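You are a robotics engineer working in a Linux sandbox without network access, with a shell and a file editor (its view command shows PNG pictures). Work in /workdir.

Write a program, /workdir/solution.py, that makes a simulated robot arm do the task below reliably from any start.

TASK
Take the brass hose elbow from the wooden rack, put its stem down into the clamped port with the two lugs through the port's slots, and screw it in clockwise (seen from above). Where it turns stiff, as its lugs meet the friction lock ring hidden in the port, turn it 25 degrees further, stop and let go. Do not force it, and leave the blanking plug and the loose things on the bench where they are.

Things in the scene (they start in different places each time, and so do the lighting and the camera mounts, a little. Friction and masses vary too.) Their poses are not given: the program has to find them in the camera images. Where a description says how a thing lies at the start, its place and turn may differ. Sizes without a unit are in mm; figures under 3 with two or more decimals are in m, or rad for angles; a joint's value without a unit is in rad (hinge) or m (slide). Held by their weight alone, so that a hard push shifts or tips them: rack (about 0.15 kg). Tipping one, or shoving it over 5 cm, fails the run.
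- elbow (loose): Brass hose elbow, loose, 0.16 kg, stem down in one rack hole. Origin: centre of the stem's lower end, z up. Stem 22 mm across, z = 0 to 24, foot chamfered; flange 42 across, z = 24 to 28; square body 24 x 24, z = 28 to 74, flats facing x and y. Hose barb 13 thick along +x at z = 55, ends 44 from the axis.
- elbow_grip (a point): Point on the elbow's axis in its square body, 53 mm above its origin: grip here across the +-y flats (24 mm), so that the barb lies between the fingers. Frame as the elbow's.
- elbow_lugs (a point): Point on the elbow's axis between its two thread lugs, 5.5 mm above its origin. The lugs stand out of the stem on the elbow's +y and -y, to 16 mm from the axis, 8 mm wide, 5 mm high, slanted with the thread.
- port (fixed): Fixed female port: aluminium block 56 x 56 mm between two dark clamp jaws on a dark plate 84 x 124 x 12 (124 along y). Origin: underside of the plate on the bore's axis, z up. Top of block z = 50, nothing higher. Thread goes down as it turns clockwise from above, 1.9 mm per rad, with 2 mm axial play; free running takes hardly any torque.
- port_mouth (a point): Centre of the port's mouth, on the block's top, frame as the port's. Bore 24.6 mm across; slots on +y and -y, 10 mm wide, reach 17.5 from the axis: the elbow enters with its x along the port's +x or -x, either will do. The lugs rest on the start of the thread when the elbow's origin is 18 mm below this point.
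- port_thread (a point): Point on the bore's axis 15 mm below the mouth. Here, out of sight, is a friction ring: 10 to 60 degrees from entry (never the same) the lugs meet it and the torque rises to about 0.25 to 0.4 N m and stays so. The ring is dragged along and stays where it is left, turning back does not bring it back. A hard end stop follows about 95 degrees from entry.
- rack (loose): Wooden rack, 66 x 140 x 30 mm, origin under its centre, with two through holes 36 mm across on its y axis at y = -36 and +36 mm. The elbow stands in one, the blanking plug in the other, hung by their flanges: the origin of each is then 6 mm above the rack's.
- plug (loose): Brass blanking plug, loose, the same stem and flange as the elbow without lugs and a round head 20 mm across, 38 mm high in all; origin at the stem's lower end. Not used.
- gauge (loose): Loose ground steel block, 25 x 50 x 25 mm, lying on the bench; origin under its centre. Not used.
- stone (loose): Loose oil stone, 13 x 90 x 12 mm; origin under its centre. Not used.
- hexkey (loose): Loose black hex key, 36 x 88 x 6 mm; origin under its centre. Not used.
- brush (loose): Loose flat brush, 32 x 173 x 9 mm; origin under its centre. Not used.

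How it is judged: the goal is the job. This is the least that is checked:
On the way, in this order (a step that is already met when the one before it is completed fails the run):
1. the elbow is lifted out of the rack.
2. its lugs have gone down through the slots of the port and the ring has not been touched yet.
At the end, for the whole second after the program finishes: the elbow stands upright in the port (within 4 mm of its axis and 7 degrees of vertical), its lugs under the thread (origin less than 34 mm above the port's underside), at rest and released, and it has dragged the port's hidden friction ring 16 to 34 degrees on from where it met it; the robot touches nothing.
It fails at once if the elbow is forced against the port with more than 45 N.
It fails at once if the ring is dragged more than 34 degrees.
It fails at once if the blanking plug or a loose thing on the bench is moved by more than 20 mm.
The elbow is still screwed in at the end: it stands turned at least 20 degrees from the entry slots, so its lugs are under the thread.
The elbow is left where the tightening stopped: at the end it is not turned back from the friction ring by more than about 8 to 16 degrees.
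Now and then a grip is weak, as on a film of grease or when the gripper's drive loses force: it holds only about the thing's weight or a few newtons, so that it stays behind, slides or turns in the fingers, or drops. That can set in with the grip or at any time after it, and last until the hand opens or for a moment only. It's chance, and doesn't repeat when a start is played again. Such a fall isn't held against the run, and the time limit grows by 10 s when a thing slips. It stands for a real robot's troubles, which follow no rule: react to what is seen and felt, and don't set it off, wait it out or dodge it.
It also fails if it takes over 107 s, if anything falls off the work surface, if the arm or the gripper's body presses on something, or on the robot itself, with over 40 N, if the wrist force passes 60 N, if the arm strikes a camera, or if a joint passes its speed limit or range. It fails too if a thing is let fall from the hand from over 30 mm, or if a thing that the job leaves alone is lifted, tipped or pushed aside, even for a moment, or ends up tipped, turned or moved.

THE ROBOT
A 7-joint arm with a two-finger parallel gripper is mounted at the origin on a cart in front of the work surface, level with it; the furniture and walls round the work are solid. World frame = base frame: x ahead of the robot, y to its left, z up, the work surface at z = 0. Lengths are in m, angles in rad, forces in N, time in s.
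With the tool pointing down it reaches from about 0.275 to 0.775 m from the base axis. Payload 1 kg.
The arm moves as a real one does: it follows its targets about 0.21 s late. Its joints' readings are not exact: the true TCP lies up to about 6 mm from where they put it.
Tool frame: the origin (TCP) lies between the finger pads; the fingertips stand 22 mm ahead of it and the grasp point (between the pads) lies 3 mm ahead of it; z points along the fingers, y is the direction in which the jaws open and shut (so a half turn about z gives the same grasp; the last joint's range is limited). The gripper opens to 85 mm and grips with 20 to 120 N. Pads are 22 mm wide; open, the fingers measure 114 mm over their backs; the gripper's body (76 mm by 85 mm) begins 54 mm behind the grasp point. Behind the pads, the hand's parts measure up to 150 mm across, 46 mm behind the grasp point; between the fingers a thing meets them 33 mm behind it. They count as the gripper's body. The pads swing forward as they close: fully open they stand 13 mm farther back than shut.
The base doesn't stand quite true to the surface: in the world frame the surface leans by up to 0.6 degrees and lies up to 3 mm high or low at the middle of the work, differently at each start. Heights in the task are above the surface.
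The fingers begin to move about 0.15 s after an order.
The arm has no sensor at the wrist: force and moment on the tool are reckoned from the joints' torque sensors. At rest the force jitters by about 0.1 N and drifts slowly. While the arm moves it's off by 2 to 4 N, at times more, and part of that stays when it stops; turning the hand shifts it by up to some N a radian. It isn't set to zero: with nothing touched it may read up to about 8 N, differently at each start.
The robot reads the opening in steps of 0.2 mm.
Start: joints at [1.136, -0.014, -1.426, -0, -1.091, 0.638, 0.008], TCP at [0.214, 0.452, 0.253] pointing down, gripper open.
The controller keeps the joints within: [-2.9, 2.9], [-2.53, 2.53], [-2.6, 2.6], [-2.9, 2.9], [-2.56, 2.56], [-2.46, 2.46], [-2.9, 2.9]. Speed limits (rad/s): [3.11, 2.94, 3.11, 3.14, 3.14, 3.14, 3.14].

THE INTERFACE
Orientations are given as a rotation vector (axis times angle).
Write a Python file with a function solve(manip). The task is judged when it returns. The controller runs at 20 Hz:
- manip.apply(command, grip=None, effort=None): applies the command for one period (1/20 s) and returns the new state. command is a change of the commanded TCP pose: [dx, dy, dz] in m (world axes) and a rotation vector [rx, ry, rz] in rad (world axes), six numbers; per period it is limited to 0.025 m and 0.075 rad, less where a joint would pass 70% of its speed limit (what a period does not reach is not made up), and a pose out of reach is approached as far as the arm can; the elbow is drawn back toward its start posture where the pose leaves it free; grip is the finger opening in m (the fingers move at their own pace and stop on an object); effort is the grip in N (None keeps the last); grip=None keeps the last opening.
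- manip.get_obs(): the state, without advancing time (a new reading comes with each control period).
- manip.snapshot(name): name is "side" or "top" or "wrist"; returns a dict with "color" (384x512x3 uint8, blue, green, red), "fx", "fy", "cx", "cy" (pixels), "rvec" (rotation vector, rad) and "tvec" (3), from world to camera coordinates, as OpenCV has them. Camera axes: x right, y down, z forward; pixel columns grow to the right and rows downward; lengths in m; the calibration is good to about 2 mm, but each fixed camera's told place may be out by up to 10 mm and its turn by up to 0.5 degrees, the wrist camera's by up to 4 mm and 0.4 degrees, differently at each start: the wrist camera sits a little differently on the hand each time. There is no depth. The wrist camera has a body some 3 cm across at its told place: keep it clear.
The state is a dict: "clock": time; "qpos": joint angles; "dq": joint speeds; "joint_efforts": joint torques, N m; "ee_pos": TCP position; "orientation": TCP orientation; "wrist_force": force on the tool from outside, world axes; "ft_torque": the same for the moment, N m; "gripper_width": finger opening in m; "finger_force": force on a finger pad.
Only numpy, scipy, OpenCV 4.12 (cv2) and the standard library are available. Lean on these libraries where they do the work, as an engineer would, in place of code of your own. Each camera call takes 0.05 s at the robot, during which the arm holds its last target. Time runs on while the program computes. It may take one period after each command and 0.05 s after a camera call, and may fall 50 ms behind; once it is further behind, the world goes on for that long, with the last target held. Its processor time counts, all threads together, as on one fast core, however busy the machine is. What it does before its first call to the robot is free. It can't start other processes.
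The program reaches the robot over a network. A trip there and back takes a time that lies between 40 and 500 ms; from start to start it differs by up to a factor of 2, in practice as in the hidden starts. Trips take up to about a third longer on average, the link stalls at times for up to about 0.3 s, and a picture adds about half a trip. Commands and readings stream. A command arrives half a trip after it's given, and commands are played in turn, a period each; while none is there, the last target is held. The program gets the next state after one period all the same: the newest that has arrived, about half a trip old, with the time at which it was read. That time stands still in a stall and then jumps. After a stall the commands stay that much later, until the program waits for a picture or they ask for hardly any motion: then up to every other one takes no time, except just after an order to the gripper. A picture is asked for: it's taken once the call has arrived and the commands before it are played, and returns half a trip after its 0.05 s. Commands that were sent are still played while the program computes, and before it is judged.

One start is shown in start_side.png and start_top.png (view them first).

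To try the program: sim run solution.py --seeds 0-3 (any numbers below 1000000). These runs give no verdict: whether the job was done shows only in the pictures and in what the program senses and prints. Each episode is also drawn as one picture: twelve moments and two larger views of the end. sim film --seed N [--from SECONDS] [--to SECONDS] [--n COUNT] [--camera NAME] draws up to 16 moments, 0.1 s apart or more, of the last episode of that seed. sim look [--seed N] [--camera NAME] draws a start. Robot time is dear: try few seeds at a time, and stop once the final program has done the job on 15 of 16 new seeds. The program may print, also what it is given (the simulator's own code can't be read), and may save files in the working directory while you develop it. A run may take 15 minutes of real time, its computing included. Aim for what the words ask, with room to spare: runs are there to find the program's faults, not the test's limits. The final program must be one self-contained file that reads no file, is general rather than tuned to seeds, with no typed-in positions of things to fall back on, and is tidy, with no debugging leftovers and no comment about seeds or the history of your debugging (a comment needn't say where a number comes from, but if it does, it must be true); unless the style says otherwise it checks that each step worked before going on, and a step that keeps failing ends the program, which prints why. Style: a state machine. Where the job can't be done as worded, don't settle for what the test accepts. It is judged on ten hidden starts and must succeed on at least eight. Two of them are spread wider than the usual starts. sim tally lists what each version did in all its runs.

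View /workdir/start_side.png

View /workdir/start_top.png

```bash
cd /workdir; ls -la; sim --help; sim run --help; sim look --help; sim film --help; nproc; python3 -c "import cv2,scipy,numpy;print(cv2.__version__,scipy.__version__,numpy.__version__)"
```

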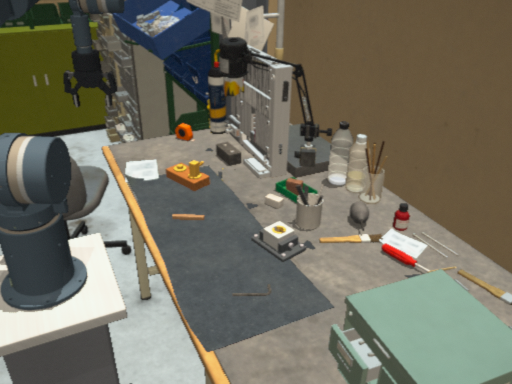

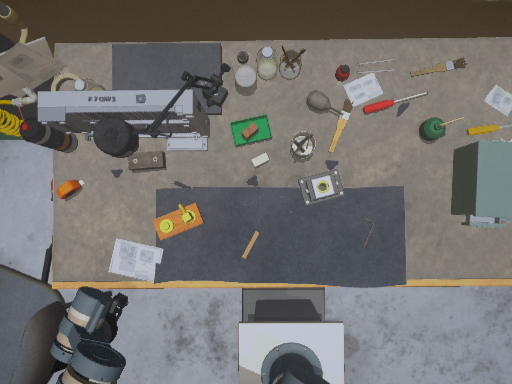

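```text
total 552
drwxr-xr-x  3 agent agent   4096 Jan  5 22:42 .
drwxr-xr-x 23 root  root    4096 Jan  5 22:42 ..
drwxr-xr-x  2 agent agent   4096 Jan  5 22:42 pics
-rw-r--r--  1 agent agent 275855 Jan  1  1970 start_side.png
-rw-r--r--  1 agent agent 272096 Jan  1  1970 start_top.png
usage: sim [-h] {run,look,film,tally} ...

positional arguments:
  {run,look,film,tally}

options:
  -h, --help            show this help message and exit
usage: sim run [-h] [--seeds SEEDS] [--film] program

positional arguments:
  program

options:
  -h, --help     show this help message and exit
  --seeds SEEDS
  --film
usage: sim look [-h] [--seed SEED] [--camera CAMERA]

options:
  -h, --help       show this help message and exit
  --seed SEED
  --camera CAMERA
usage: sim film [-h] [--seed SEED] [--from START] [--to STOP] [--n N]
                [--camera CAMERA]

options:
  -h, --help       show this help message and exit
  --seed SEED
  --from START
  --to STOP
  --n N
  --camera CAMERA
4
4.12.0 1.16.1 2.3.5
```

```bash
cd /workdir; for s in 0 1 2 3 4 5; do sim look --seed $s --camera top; done; sim look --seed 0 --camera wrist; sim look --seed 1; ls -la pics; sim tally
```

```text
picture: /workdir/pics/look_1.png
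picture: /workdir/pics/look_2.png
picture: /workdir/pics/look_3.png
picture: /workdir/pics/look_4.png
picture: /workdir/pics/look_5.png
picture: /workdir/pics/look_6.png
picture: /workdir/pics/look_7.png
picture: /workdir/pics/look_8.png
total 2112
drwxr-xr-x 2 agent agent   4096 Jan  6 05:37 .
drwxr-xr-x 3 agent agent   4096 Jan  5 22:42 ..
-rw-r--r-- 1 agent agent 276311 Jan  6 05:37 look_1.png
-rw-r--r-- 1 agent agent 277552 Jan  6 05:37 look_2.png
-rw-r--r-- 1 agent agent 280949 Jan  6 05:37 look_3.png
-rw-r--r-- 1 agent agent 277206 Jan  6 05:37 look_4.png
-rw-r--r-- 1 agent agent 278059 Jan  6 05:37 look_5.png
-rw-r--r-- 1 agent agent 281107 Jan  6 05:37 look_6.png
-rw-r--r-- 1 agent agent 198838 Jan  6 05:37 look_7.png
-rw-r--r-- 1 agent agent 270473 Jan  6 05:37 look_8.png
no runs yet
```

```bash
cd /workdir; python3 -c "
import cv2,numpy as np
I=[cv2.imread(f'pics/look_{i}.png') for i in range(1,9)]
print([i.shape for i in I])
I.append(I[0]*0)
cv2.imwrite('m.png',np.vstack([np.hstack(I[i:i+3]) for i in (0,3,6)]))"
```

View /workdir/m.png

```text
[(384, 512, 3), (384, 512, 3), (384, 512, 3), (384, 512, 3), (384, 512, 3), (384, 512, 3), (384, 512, 3), (384, 512, 3)]
```

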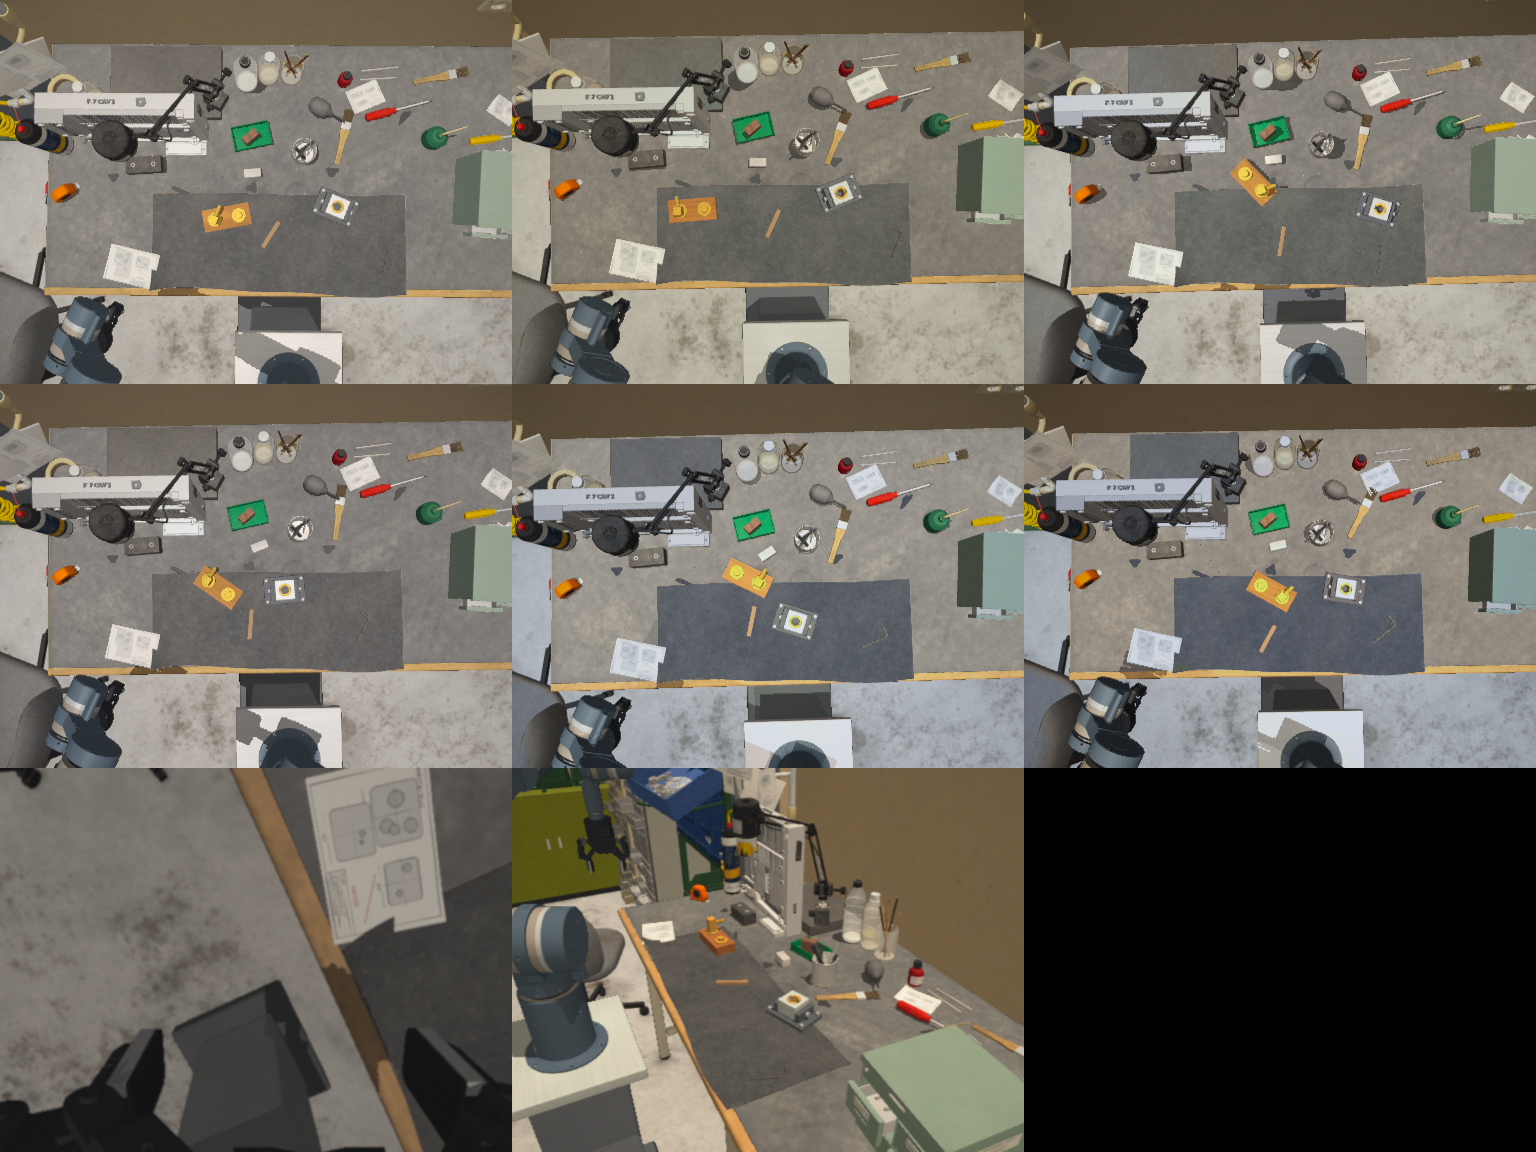

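```bash
cd /workdir; mkdir -p d; cat > probe0.py <<'E'
import numpy as np, pickle, time, os
from scipy.spatial.transform import Rotation as R
def solve(m):
    np.set_printoptions(precision=4,suppress=True)
    o=m.get_obs(); print(o)
    S={}
    for n in ('top','side','wrist'):
        s=m.snapshot(n); S[n]=s
        Rm=R.from_rotvec(np.ravel(s['rvec'])).as_matrix(); c=-Rm.T@np.ravel(s['tvec'])
        print(n,{k:v for k,v in s.items() if k!='color'},c,m.get_obs()['clock'])
    Rt=R.from_rotvec(o['orientation']).as_matrix()
    print(Rt); print(Rt.T@(c-o['ee_pos'])); print(Rt.T@Rm.T)
    print(os.getcwd())
    pickle.dump((o,S),open('d/p0_%d.pkl'%(time.time()*1000),'wb'))
E
sim run probe0.py --seeds 0-0; ls d
```

```text
seed 0: ran (2.66 s)
  peaks (forces smoothed over 0.04 s; joint_speed as a share of its limit): {'wrist_N': 0.06, 'joint_speed': 0.0}
  printed:
    {'clock': 0.0, 'qpos': array([ 1.1356, -0.0137, -1.4268,  0.0001, -1.0915,  0.6384,  0.0076]), 'dq': array([-0.001 , -0.0004, -0.0007,  0.    ,  0.0003,  0.0014, -0.0002]), 'joint_efforts': array([  0.467 , -37.9348,  37.8507,  -0.6034,   0.8909,   1.0552,
            -0.1634]), 'ee_pos': array([0.2141, 0.4515, 0.2527]), 'orientation': array([ 2.6545,  1.6791, -0.0018]), 'wrist_force': array([ 2.2168,  3.0001, -4.9447]), 'ft_torque': array([ 0.3482, -0.5524, -0.18  ]), 'finger_force': 0.0, 'gripper_width': 0.085476}
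    top {'fx': 486.456941271334, 'fy': 486.456941271334, 'cx': 259.43653655493716, 'cy': 191.65646632546935, 'rvec': array([ 2.193 , -2.1936,  0.0513]), 'tvec': array([0.0892, 0.5715, 1.4422])} [0.4969 0.0825 1.47  ] 0.3083
    side {'fx': 468.01203416192783, 'fy': 468.01203416192783, 'cx': 252.9104249175913, 'cy': 192.69871152955872, 'rvec': array([ 2.0275, -0.5013,  0.2581]), 'tvec': array([-0.4588,  0.2169,  1.0962])} [ 0.0411 -0.9765  0.7099] 0.75
    wrist {'fx': 396.75713060122587, 'fy': 396.75713060122587, 'cx': 252.2406065022136, 'cy': 192.17221581636574, 'rvec': array([-2.811 ,  0.6333,  0.0856]), 'tvec': array([0.0106, 0.4487, 0.5097])} [0.2338 0.5164 0.3741] 1.2
    [[ 0.4285  0.9036 -0.0006]
     [ 0.9036 -0.4285 -0.0012]
     [-0.0013 -0.     -1.    ]]
    [ 0.0669 -0.01   -0.1215]
    [[-0.0005 -0.9653 -0.2612]
     [ 1.     -0.0003 -0.0008]
     [ 0.0006 -0.2612  0.9653]]
    /workdir
1 run
p0_1799214118608.pkl
```

```bash
cd /workdir; cat > z.py <<'E'
import cv2,numpy as np,pickle,glob
I=[cv2.imread(f'pics/look_{i}.png')[140:270,140:400] for i in range(1,7)]
I=[cv2.resize(i,None,fx=3,fy=3,interpolation=cv2.INTER_CUBIC) for i in I]
cv2.imwrite('m.png',np.vstack([np.hstack(I[i:i+2]) for i in (0,2,4)]))
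o,S=pickle.load(open(glob.glob('d/p0*')[0],'rb'))
def P(s):
    K=np.array([[s['fx'],0,s['cx']],[0,s['fy'],s['cy']],[0,0,1]]);return K@np.c_[cv2.Rodrigues(s['rvec'])[0],s['tvec']]
cv2.imwrite('m2.png',cv2.resize(np.hstack([S['top']['color'],S['side']['color']]),None,fx=1.8,fy=1.8))
E
python3 z.py
```

View /workdir/m.png

View /workdir/m2.png

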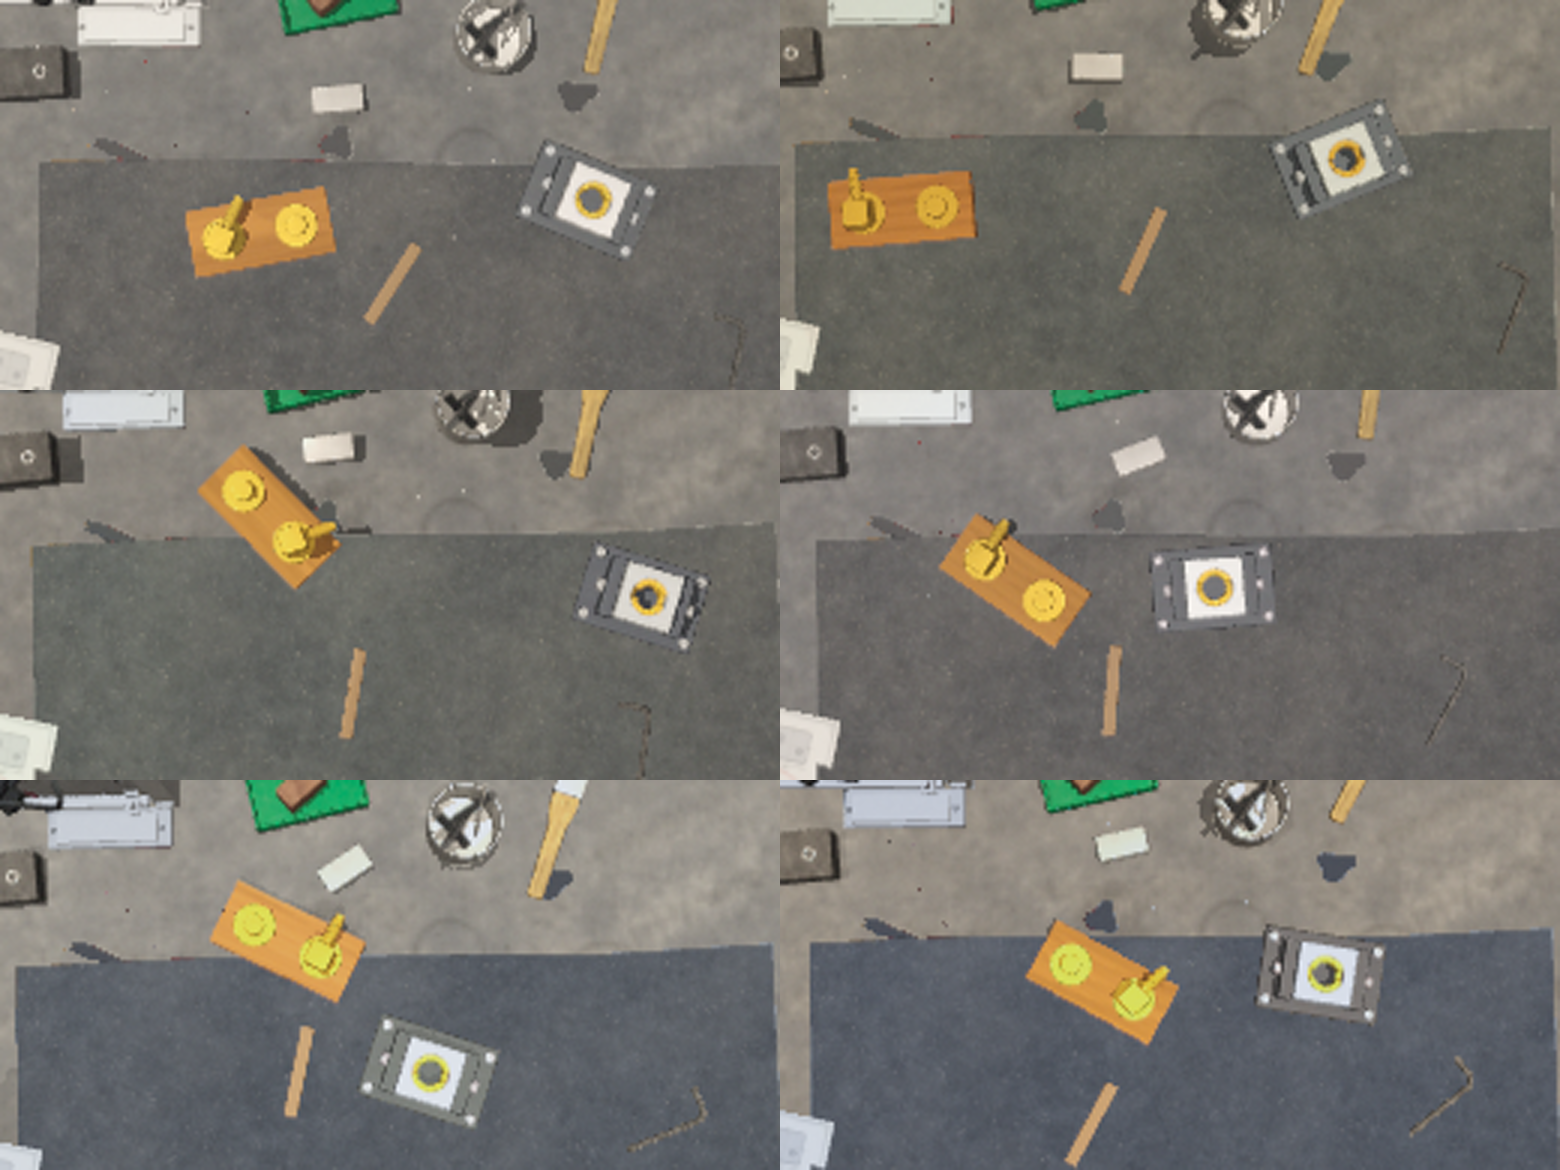

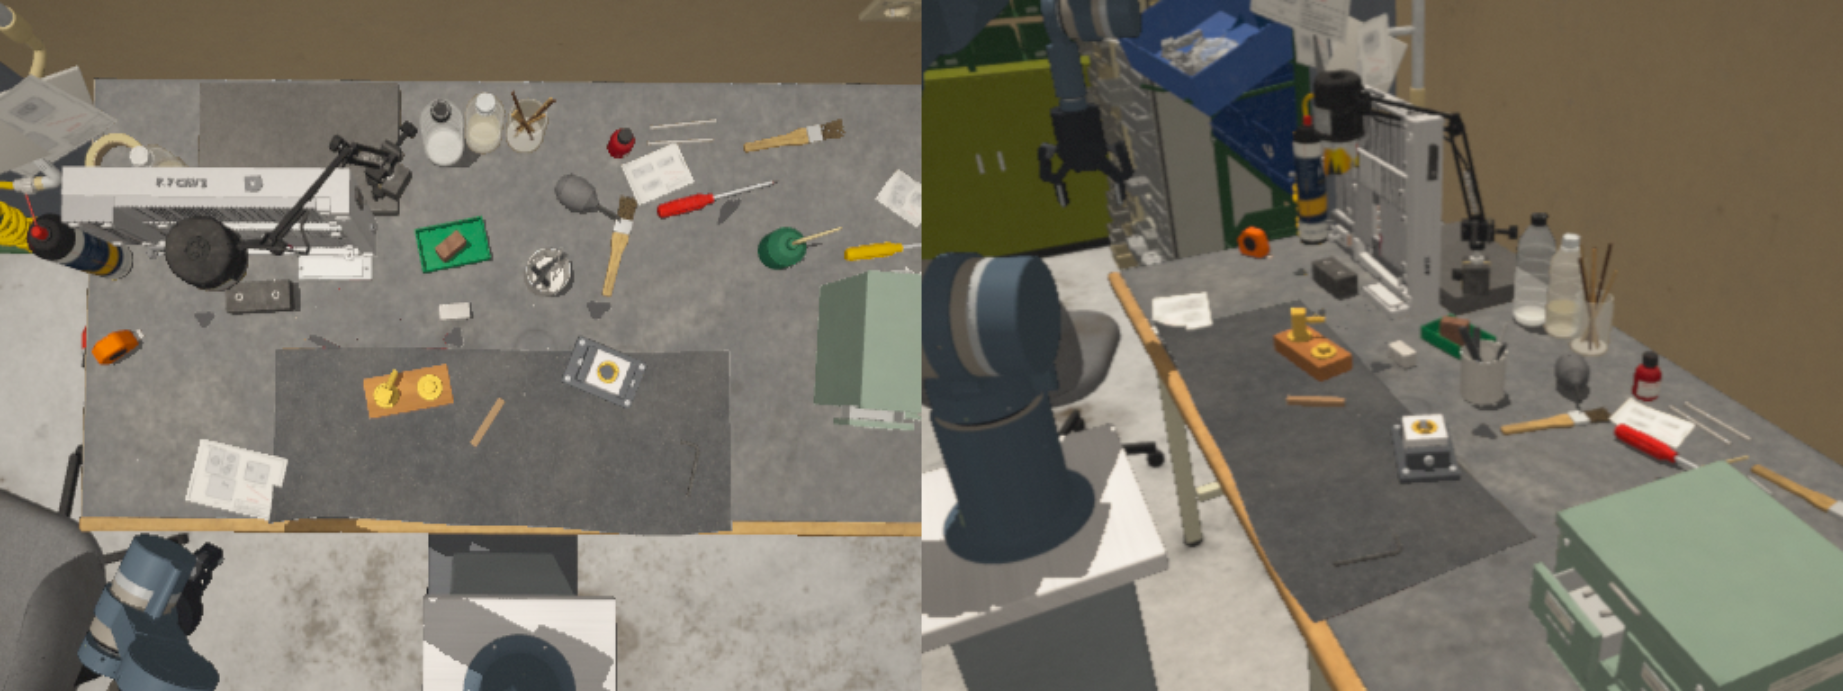

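```bash
cd /workdir; cat > base.py <<'E'
import cv2
import numpy as np
from scipy.spatial.transform import Rotation
DT=0.05
def rot_z(a): return Rotation.from_rotvec([0,0,a]).as_matrix()
def down(yaw): return rot_z(yaw)@np.diag([1.,-1,-1])
class View:
    def __init__(s,shot):
        s.image=shot['color']; s.K=np.array([[shot['fx'],0,shot['cx']],[0,shot['fy'],shot['cy']],[0,0,1]])
        s.R=Rotation.from_rotvec(np.ravel(shot['rvec'])).as_matrix(); s.t=np.ravel(shot['tvec']); s.centre=-s.R.T@s.t
    def plan(s,z,corner,size,step):
        G=np.array([[step,0,corner[0]],[0,step,corner[1]],[0,0,z],[0,0,1]])
        H=s.K@np.c_[s.R,s.t]@G
        return cv2.warpPerspective(s.image,H,size,flags=cv2.INTER_LINEAR|cv2.WARP_INVERSE_MAP,borderMode=cv2.BORDER_REPLICATE)
BRASS=(60,205,235)
def port_look(x,y):
    im=np.full(x.shape+(3,),95,np.float32); r=np.hypot(x,y)
    im[(abs(x)<.042)&(abs(y)<.062)]=85
    im[(abs(x)<.028)&(abs(y)<.028)]=220
    im[np.hypot(abs(x)-.033,abs(y)-.052)<.005]=220
    im[r<.0185]=BRASS; im[r<.0123]=100
    return im
def rack_look(x,y):
    im=np.full(x.shape+(3,),95,np.float32)
    im[(abs(x)<.033)&(abs(y)<.070)]=(55,130,205)
    im[np.hypot(x,abs(y)-.036)<.021]=BRASS
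    return im
def match(view,look,z,half):
    step=.0025; corner=np.array([.2,-.6])
    plan=view.plan(z,corner,(260,480),step).astype(np.float32)
    n=int(half/step); gx,gy=np.meshgrid(*[np.arange(-n,n+1)*step]*2)
    best=(-1,)
    for yaw in np.radians(np.arange(-90,90,6)):
        c,s=np.cos(yaw),np.sin(yaw)
        t=cv2.GaussianBlur(look(c*gx+s*gy,c*gy-s*gx),(0,0),.8)
        _,sc,_,at=cv2.minMaxLoc(cv2.matchTemplate(plan,t,cv2.TM_CCOEFF_NORMED))
        if sc>best[0]: best=(sc,corner+(np.array(at)+n)*step,yaw)
    return best
class Arm:
    def __init__(s,m):
        s.m=m; s.obs=m.get_obs(); s.pos=s.obs['ee_pos'].copy(); s.rot=Rotation.from_rotvec(s.obs['orientation']).as_matrix(); s.log=[]; s.tag=''
    def step(s,pos=None,rot=None,**k):
        pos=s.pos if pos is None else np.array(pos); rot=s.rot if rot is None else rot
        s.obs=s.m.apply(np.r_[pos-s.pos,Rotation.from_matrix(rot@s.rot.T).as_rotvec()],**k); s.pos,s.rot=pos,rot
        s.log.append((s.tag,s.pos,s.rot,s.obs))
    def move(s,pos,rot=None,v=.25,w=.9):
        p0,r0=s.pos,s.rot; rot=r0 if rot is None else rot
        d=np.array(pos)-p0; r=Rotation.from_matrix(rot@r0.T).as_rotvec()
        n=int(np.ceil(max(1.5*np.linalg.norm(d)/v,1.5*np.linalg.norm(r)/w,.3)/DT))
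        for u in np.arange(1,n+1)/n:
            u=u*u*(3-2*u); s.step(p0+u*d,Rotation.from_rotvec(u*r).as_matrix()@r0)
    def wait(s,t,**k):
        for i in range(int(t/DT)): s.step(**k)
E
cat > t.py <<'E'
from base import *
import pickle,glob,time
o,S=pickle.load(open(glob.glob('d/p0*')[0],'rb'))
for i in range(1,7):
    s=dict(S['top']); s['color']=cv2.imread(f'pics/look_{i}.png'); v=View(s); t=time.process_time()
    print(match(v,port_look,.05,.075),match(v,rack_look,.03,.085),time.process_time()-t)
E
python3 t.py
cat base.py > probe1.py; cat >> probe1.py <<'E'
import pickle,time
def solve(m):
    np.set_printoptions(precision=4,suppress=True)
    a=Arm(m); shots=[]
    def snap(n,tag):
        s=m.snapshot(n); o=m.get_obs(); shots.append((tag,s,o)); 
        print(tag,o['clock'],(o['ee_pos']-a.pos)*1e3,np.degrees(Rotation.from_matrix(Rotation.from_rotvec(o['orientation']).as_matrix()@a.rot.T).as_rotvec()),o['qpos'],o['wrist_force'],o['ft_torque'],o['gripper_width'],o['finger_force']); return View(s)
    v=snap('top','top')
    _,pp,py=match(v,port_look,.05,.075); _,rp,ry=match(v,rack_look,.03,.085)
    def look(p,yaw,z,back,tag):
        a.move(np.r_[p,z]-rot_z(yaw)@[back,0,0],down(yaw)); a.wait(1.0); snap('wrist',tag)
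    a.move([.36,.3,.22],down(ry+.5))
    look(rp,ry+.8,.15,.03,'r0');look(rp,ry,.15,.03,'r1');look(rp,ry-.8,.15,.03,'r2');look(rp,ry,.125,.03,'r3')
    a.move(np.r_[a.pos[:2],.17])
    look(pp,py,.15,.02,'p0');look(pp,py+1.4,.11,.02,'p1');look(pp,py,.10,.02,'p2');look(pp,py-1.4,.11,.02,'p3')
    a.tag='turn'
    a.move(a.pos,down(py));a.wait(1)
    a.tag='slow'
    for i in range(120): a.step(rot=rot_z(-np.radians(10)*DT)@a.rot)
    a.wait(1.5)
    pickle.dump((shots,a.log,(pp,py,rp,ry)),open('d/p1_%d.pkl'%(time.time()*1000),'wb'))
E
sim run probe1.py --seeds 1-2
```

```text
(0.8809404969215393, array([ 0.5275, -0.1375]), np.float64(-0.4188790204786391)) (0.914806604385376, array([0.495 , 0.1875]), np.float64(0.20943951023931956)) 1.266954196
(0.8376233577728271, array([ 0.5675, -0.1125]), np.float64(0.4188790204786391)) (0.9072286486625671, array([0.5175, 0.325 ]), np.float64(0.10471975511965978)) 1.275729751
(0.8776893019676208, array([ 0.52, -0.19]), np.float64(-0.3141592653589793)) (0.6856613755226135, array([0.6 , 0.18]), np.float64(-0.7330382858376184)) 1.2843731580000002
(0.9103392362594604, array([0.53 , 0.015]), np.float64(0.10471975511965978)) (0.9038773775100708, array([0.5375, 0.2125]), np.float64(-0.6283185307179586)) 1.279357761
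(0.8819779753684998, array([0.4375, 0.02  ]), np.float64(-0.3141592653589793)) (0.7194852232933044, array([0.565, 0.16 ]), np.float64(-0.4188790204786391)) 1.3097952
(0.7785047888755798, array([ 0.5325, -0.0925]), np.float64(-0.20943951023931956)) (0.8641470670700073, array([0.525, 0.125]), np.float64(-0.5235987755982988)) 1.283329985
seed 1: ran (42.59 s, 0.87 s of it while the program computed)
  peaks (forces smoothed over 0.04 s; joint_speed as a share of its limit): {'wrist_N': 1.28, 'joint_speed': 0.28}
  printed:
    top 0.3833 [-0.0014  0.005   0.0027] [ 0.0007  0.     -0.    ] [ 1.1356 -0.0137 -1.4268  0.0001 -1.0915  0.6384  0.0076] [ 0.1068 -3.692  -1.3658] [-0.1817  0.0735 -0.2202] 0.085476 0.0
    r0 4.9083 [0.2822 0.1953 0.6346] [ 0.0481 -0.0701 -0.0001] [ 0.5614  0.1703 -1.4552  0.0001 -0.9679  0.5467 -0.3433] [-0.9889 -3.0689 -2.1901] [-0.182   0.1791 -0.1647] 0.085476 0.0
    r1 7.8583 [-0.0245  0.4956  0.6229] [ 0.0364 -0.0469 -0.0031] [ 0.6046  0.1757 -1.4494  0.0001 -0.967   0.5485  0.4999] [-1.3758 -3.8385 -1.0284] [-0.0841  0.1212 -0.3307] 0.085476 0.0
    r2 10.7833 [0.2445 0.2742 0.6381] [-0.0498 -0.0686 -0.001 ] [ 0.6305  0.2308 -1.3908 -0.0014 -0.9453  0.5742  1.3259] [-4.0058 -2.4984 -1.2587] [ 0.0129  0.1611 -0.4016] 0.085476 0.0
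    r3 13.7167 [0.3222 0.0351 0.6336] [-0.029  -0.099   0.0037] [ 0.6046  0.195  -1.4806 -0.0014 -0.9503  0.5145  0.5   ] [-1.9845 -3.2988 -0.9022] [-0.0648  0.1209 -0.296 ] 0.085476 0.0
    p0 18.2833 [0.1563 0.2962 0.6148] [ 0.0247 -0.0734 -0.0001] [-0.2417  0.0917 -1.5354  0.0007 -1.0014  0.512  -0.5559] [-1.5058 -2.6627 -1.1236] [-0.0621  0.1403 -0.2234] 0.085476 0.0
    p1 22.1583 [0.2669 0.2921 0.6363] [ 0.0797 -0.0081 -0.0018] [-0.2567  0.198  -1.5088  0.0014 -0.9416  0.4934 -1.971 ] [ 1.5393 -2.0338 -1.1541] [-0.1377 -0.0245 -0.1517] 0.085476 0.0
    p2 26.1417 [0.2711 0.534  0.6031] [ 0.0585 -0.0939 -0.0079] [-0.2417  0.1344 -1.5969  0.0014 -0.9618  0.4471 -0.5559] [-0.6751 -3.0763 -1.1566] [-0.0711  0.1103 -0.2565] 0.085476 0.0
    p3 30.0833 [0.0293 0.286  0.5899] [-0.0651 -0.0205 -0.0024] [-0.1919  0.1369 -1.5733 -0.0011 -0.9651  0.4658  0.8941] [-3.7897 -1.2371 -1.545 ] [ 0.1035  0.1177 -0.3265] 0.085476 0.0
seed 2: ran (43.9 s, 0.73 s of it while the program computed)
  peaks (forces smoothed over 0.04 s; joint_speed as a share of its limit): {'wrist_N': 1.2, 'joint_speed': 0.27}
  printed:
    top 0.3667 [ 0.0021  0.0032 -0.0036] [ 0.0003 -0.0002 -0.    ] [ 1.1356 -0.0137 -1.4268  0.0001 -1.0915  0.6384  0.0076] [-0.2288 -0.7709 -4.4684] [ 0.2089  0.293  -0.0584] 0.085476 0.0
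    r0 6.6 [0.3206 0.3082 0.6689] [-0.002  -0.0979  0.0001] [ 0.3038  0.279  -1.3387 -0.0005 -0.9231  0.5992  0.3415] [-1.2074 -1.8563 -3.8802] [ 0.3693 -0.0849 -0.0665] 0.085476 0.0
    r1 9.5167 [0.1405 0.2599 0.6345] [-0.06   -0.0444 -0.0012] [ 0.3329  0.3275 -1.2846 -0.0012 -0.9057  0.6234  1.1707] [-1.0388 -2.5002 -4.9406] [ 0.3313 -0.3519  0.1167] 0.085476 0.0
    r2 12.425 [0.1692 0.2721 0.628 ] [-0.0774  0.0053 -0.0006] [ 0.3329  0.3987 -1.2034 -0.0012 -0.877   0.6631  1.9707] [-1.9214 -1.3956 -4.466 ] [ 0.0034 -0.4142  0.1395] 0.085476 0.0
    r3 15.3083 [0.1646 0.2757 0.6286] [-0.0579 -0.0494 -0.001 ] [ 0.3329  0.3457 -1.3144 -0.0012 -0.8916  0.5893  1.1708] [-1.0963 -0.6828 -4.6836] [ 0.2477 -0.3342 -0.0092] 0.085476 0.0
    p0 19.625 [0.1143 0.1581 0.6246] [-0.0436 -0.0658  0.0024] [-0.3859  0.0802 -1.5465 -0.0003 -1.0079  0.5055 -0.0718] [-1.9675 -0.6155 -4.6538] [ 0.3562 -0.2162 -0.1173] 0.085476 0.0
    p1 23.5333 [0.1578 0.2666 0.6232] [ 0.0662 -0.038   0.0002] [-0.4213  0.1678 -1.5408  0.0013 -0.9536  0.4793 -1.5073] [-0.7634 -2.1919 -4.2326] [ 0.2711  0.234  -0.17  ] 0.085476 0.0
    p2 27.4417 [0.318  0.4527 0.6212] [-0.0015 -0.099  -0.0063] [-0.3859  0.1224 -1.6093  0.0006 -0.9659  0.4424 -0.0718] [-2.0565 -4.2505 -4.3597] [ 0.4783 -0.2108 -0.0076] 0.085476 0.0
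    p3 31.375 [0.1535 0.2683 0.622 ] [-0.0752  0.0134 -0.0015] [-0.3458  0.1587 -1.5505 -0.0013 -0.9564  0.4758  1.3685] [-2.0354 -0.8907 -4.5531] [-0.0533 -0.4216  0.1082] 0.085476 0.0
seed 1 drawn, picture: /workdir/pics/film_3_1.png
seed 2 drawn, picture: /workdir/pics/film_3_2.png
2 run
```

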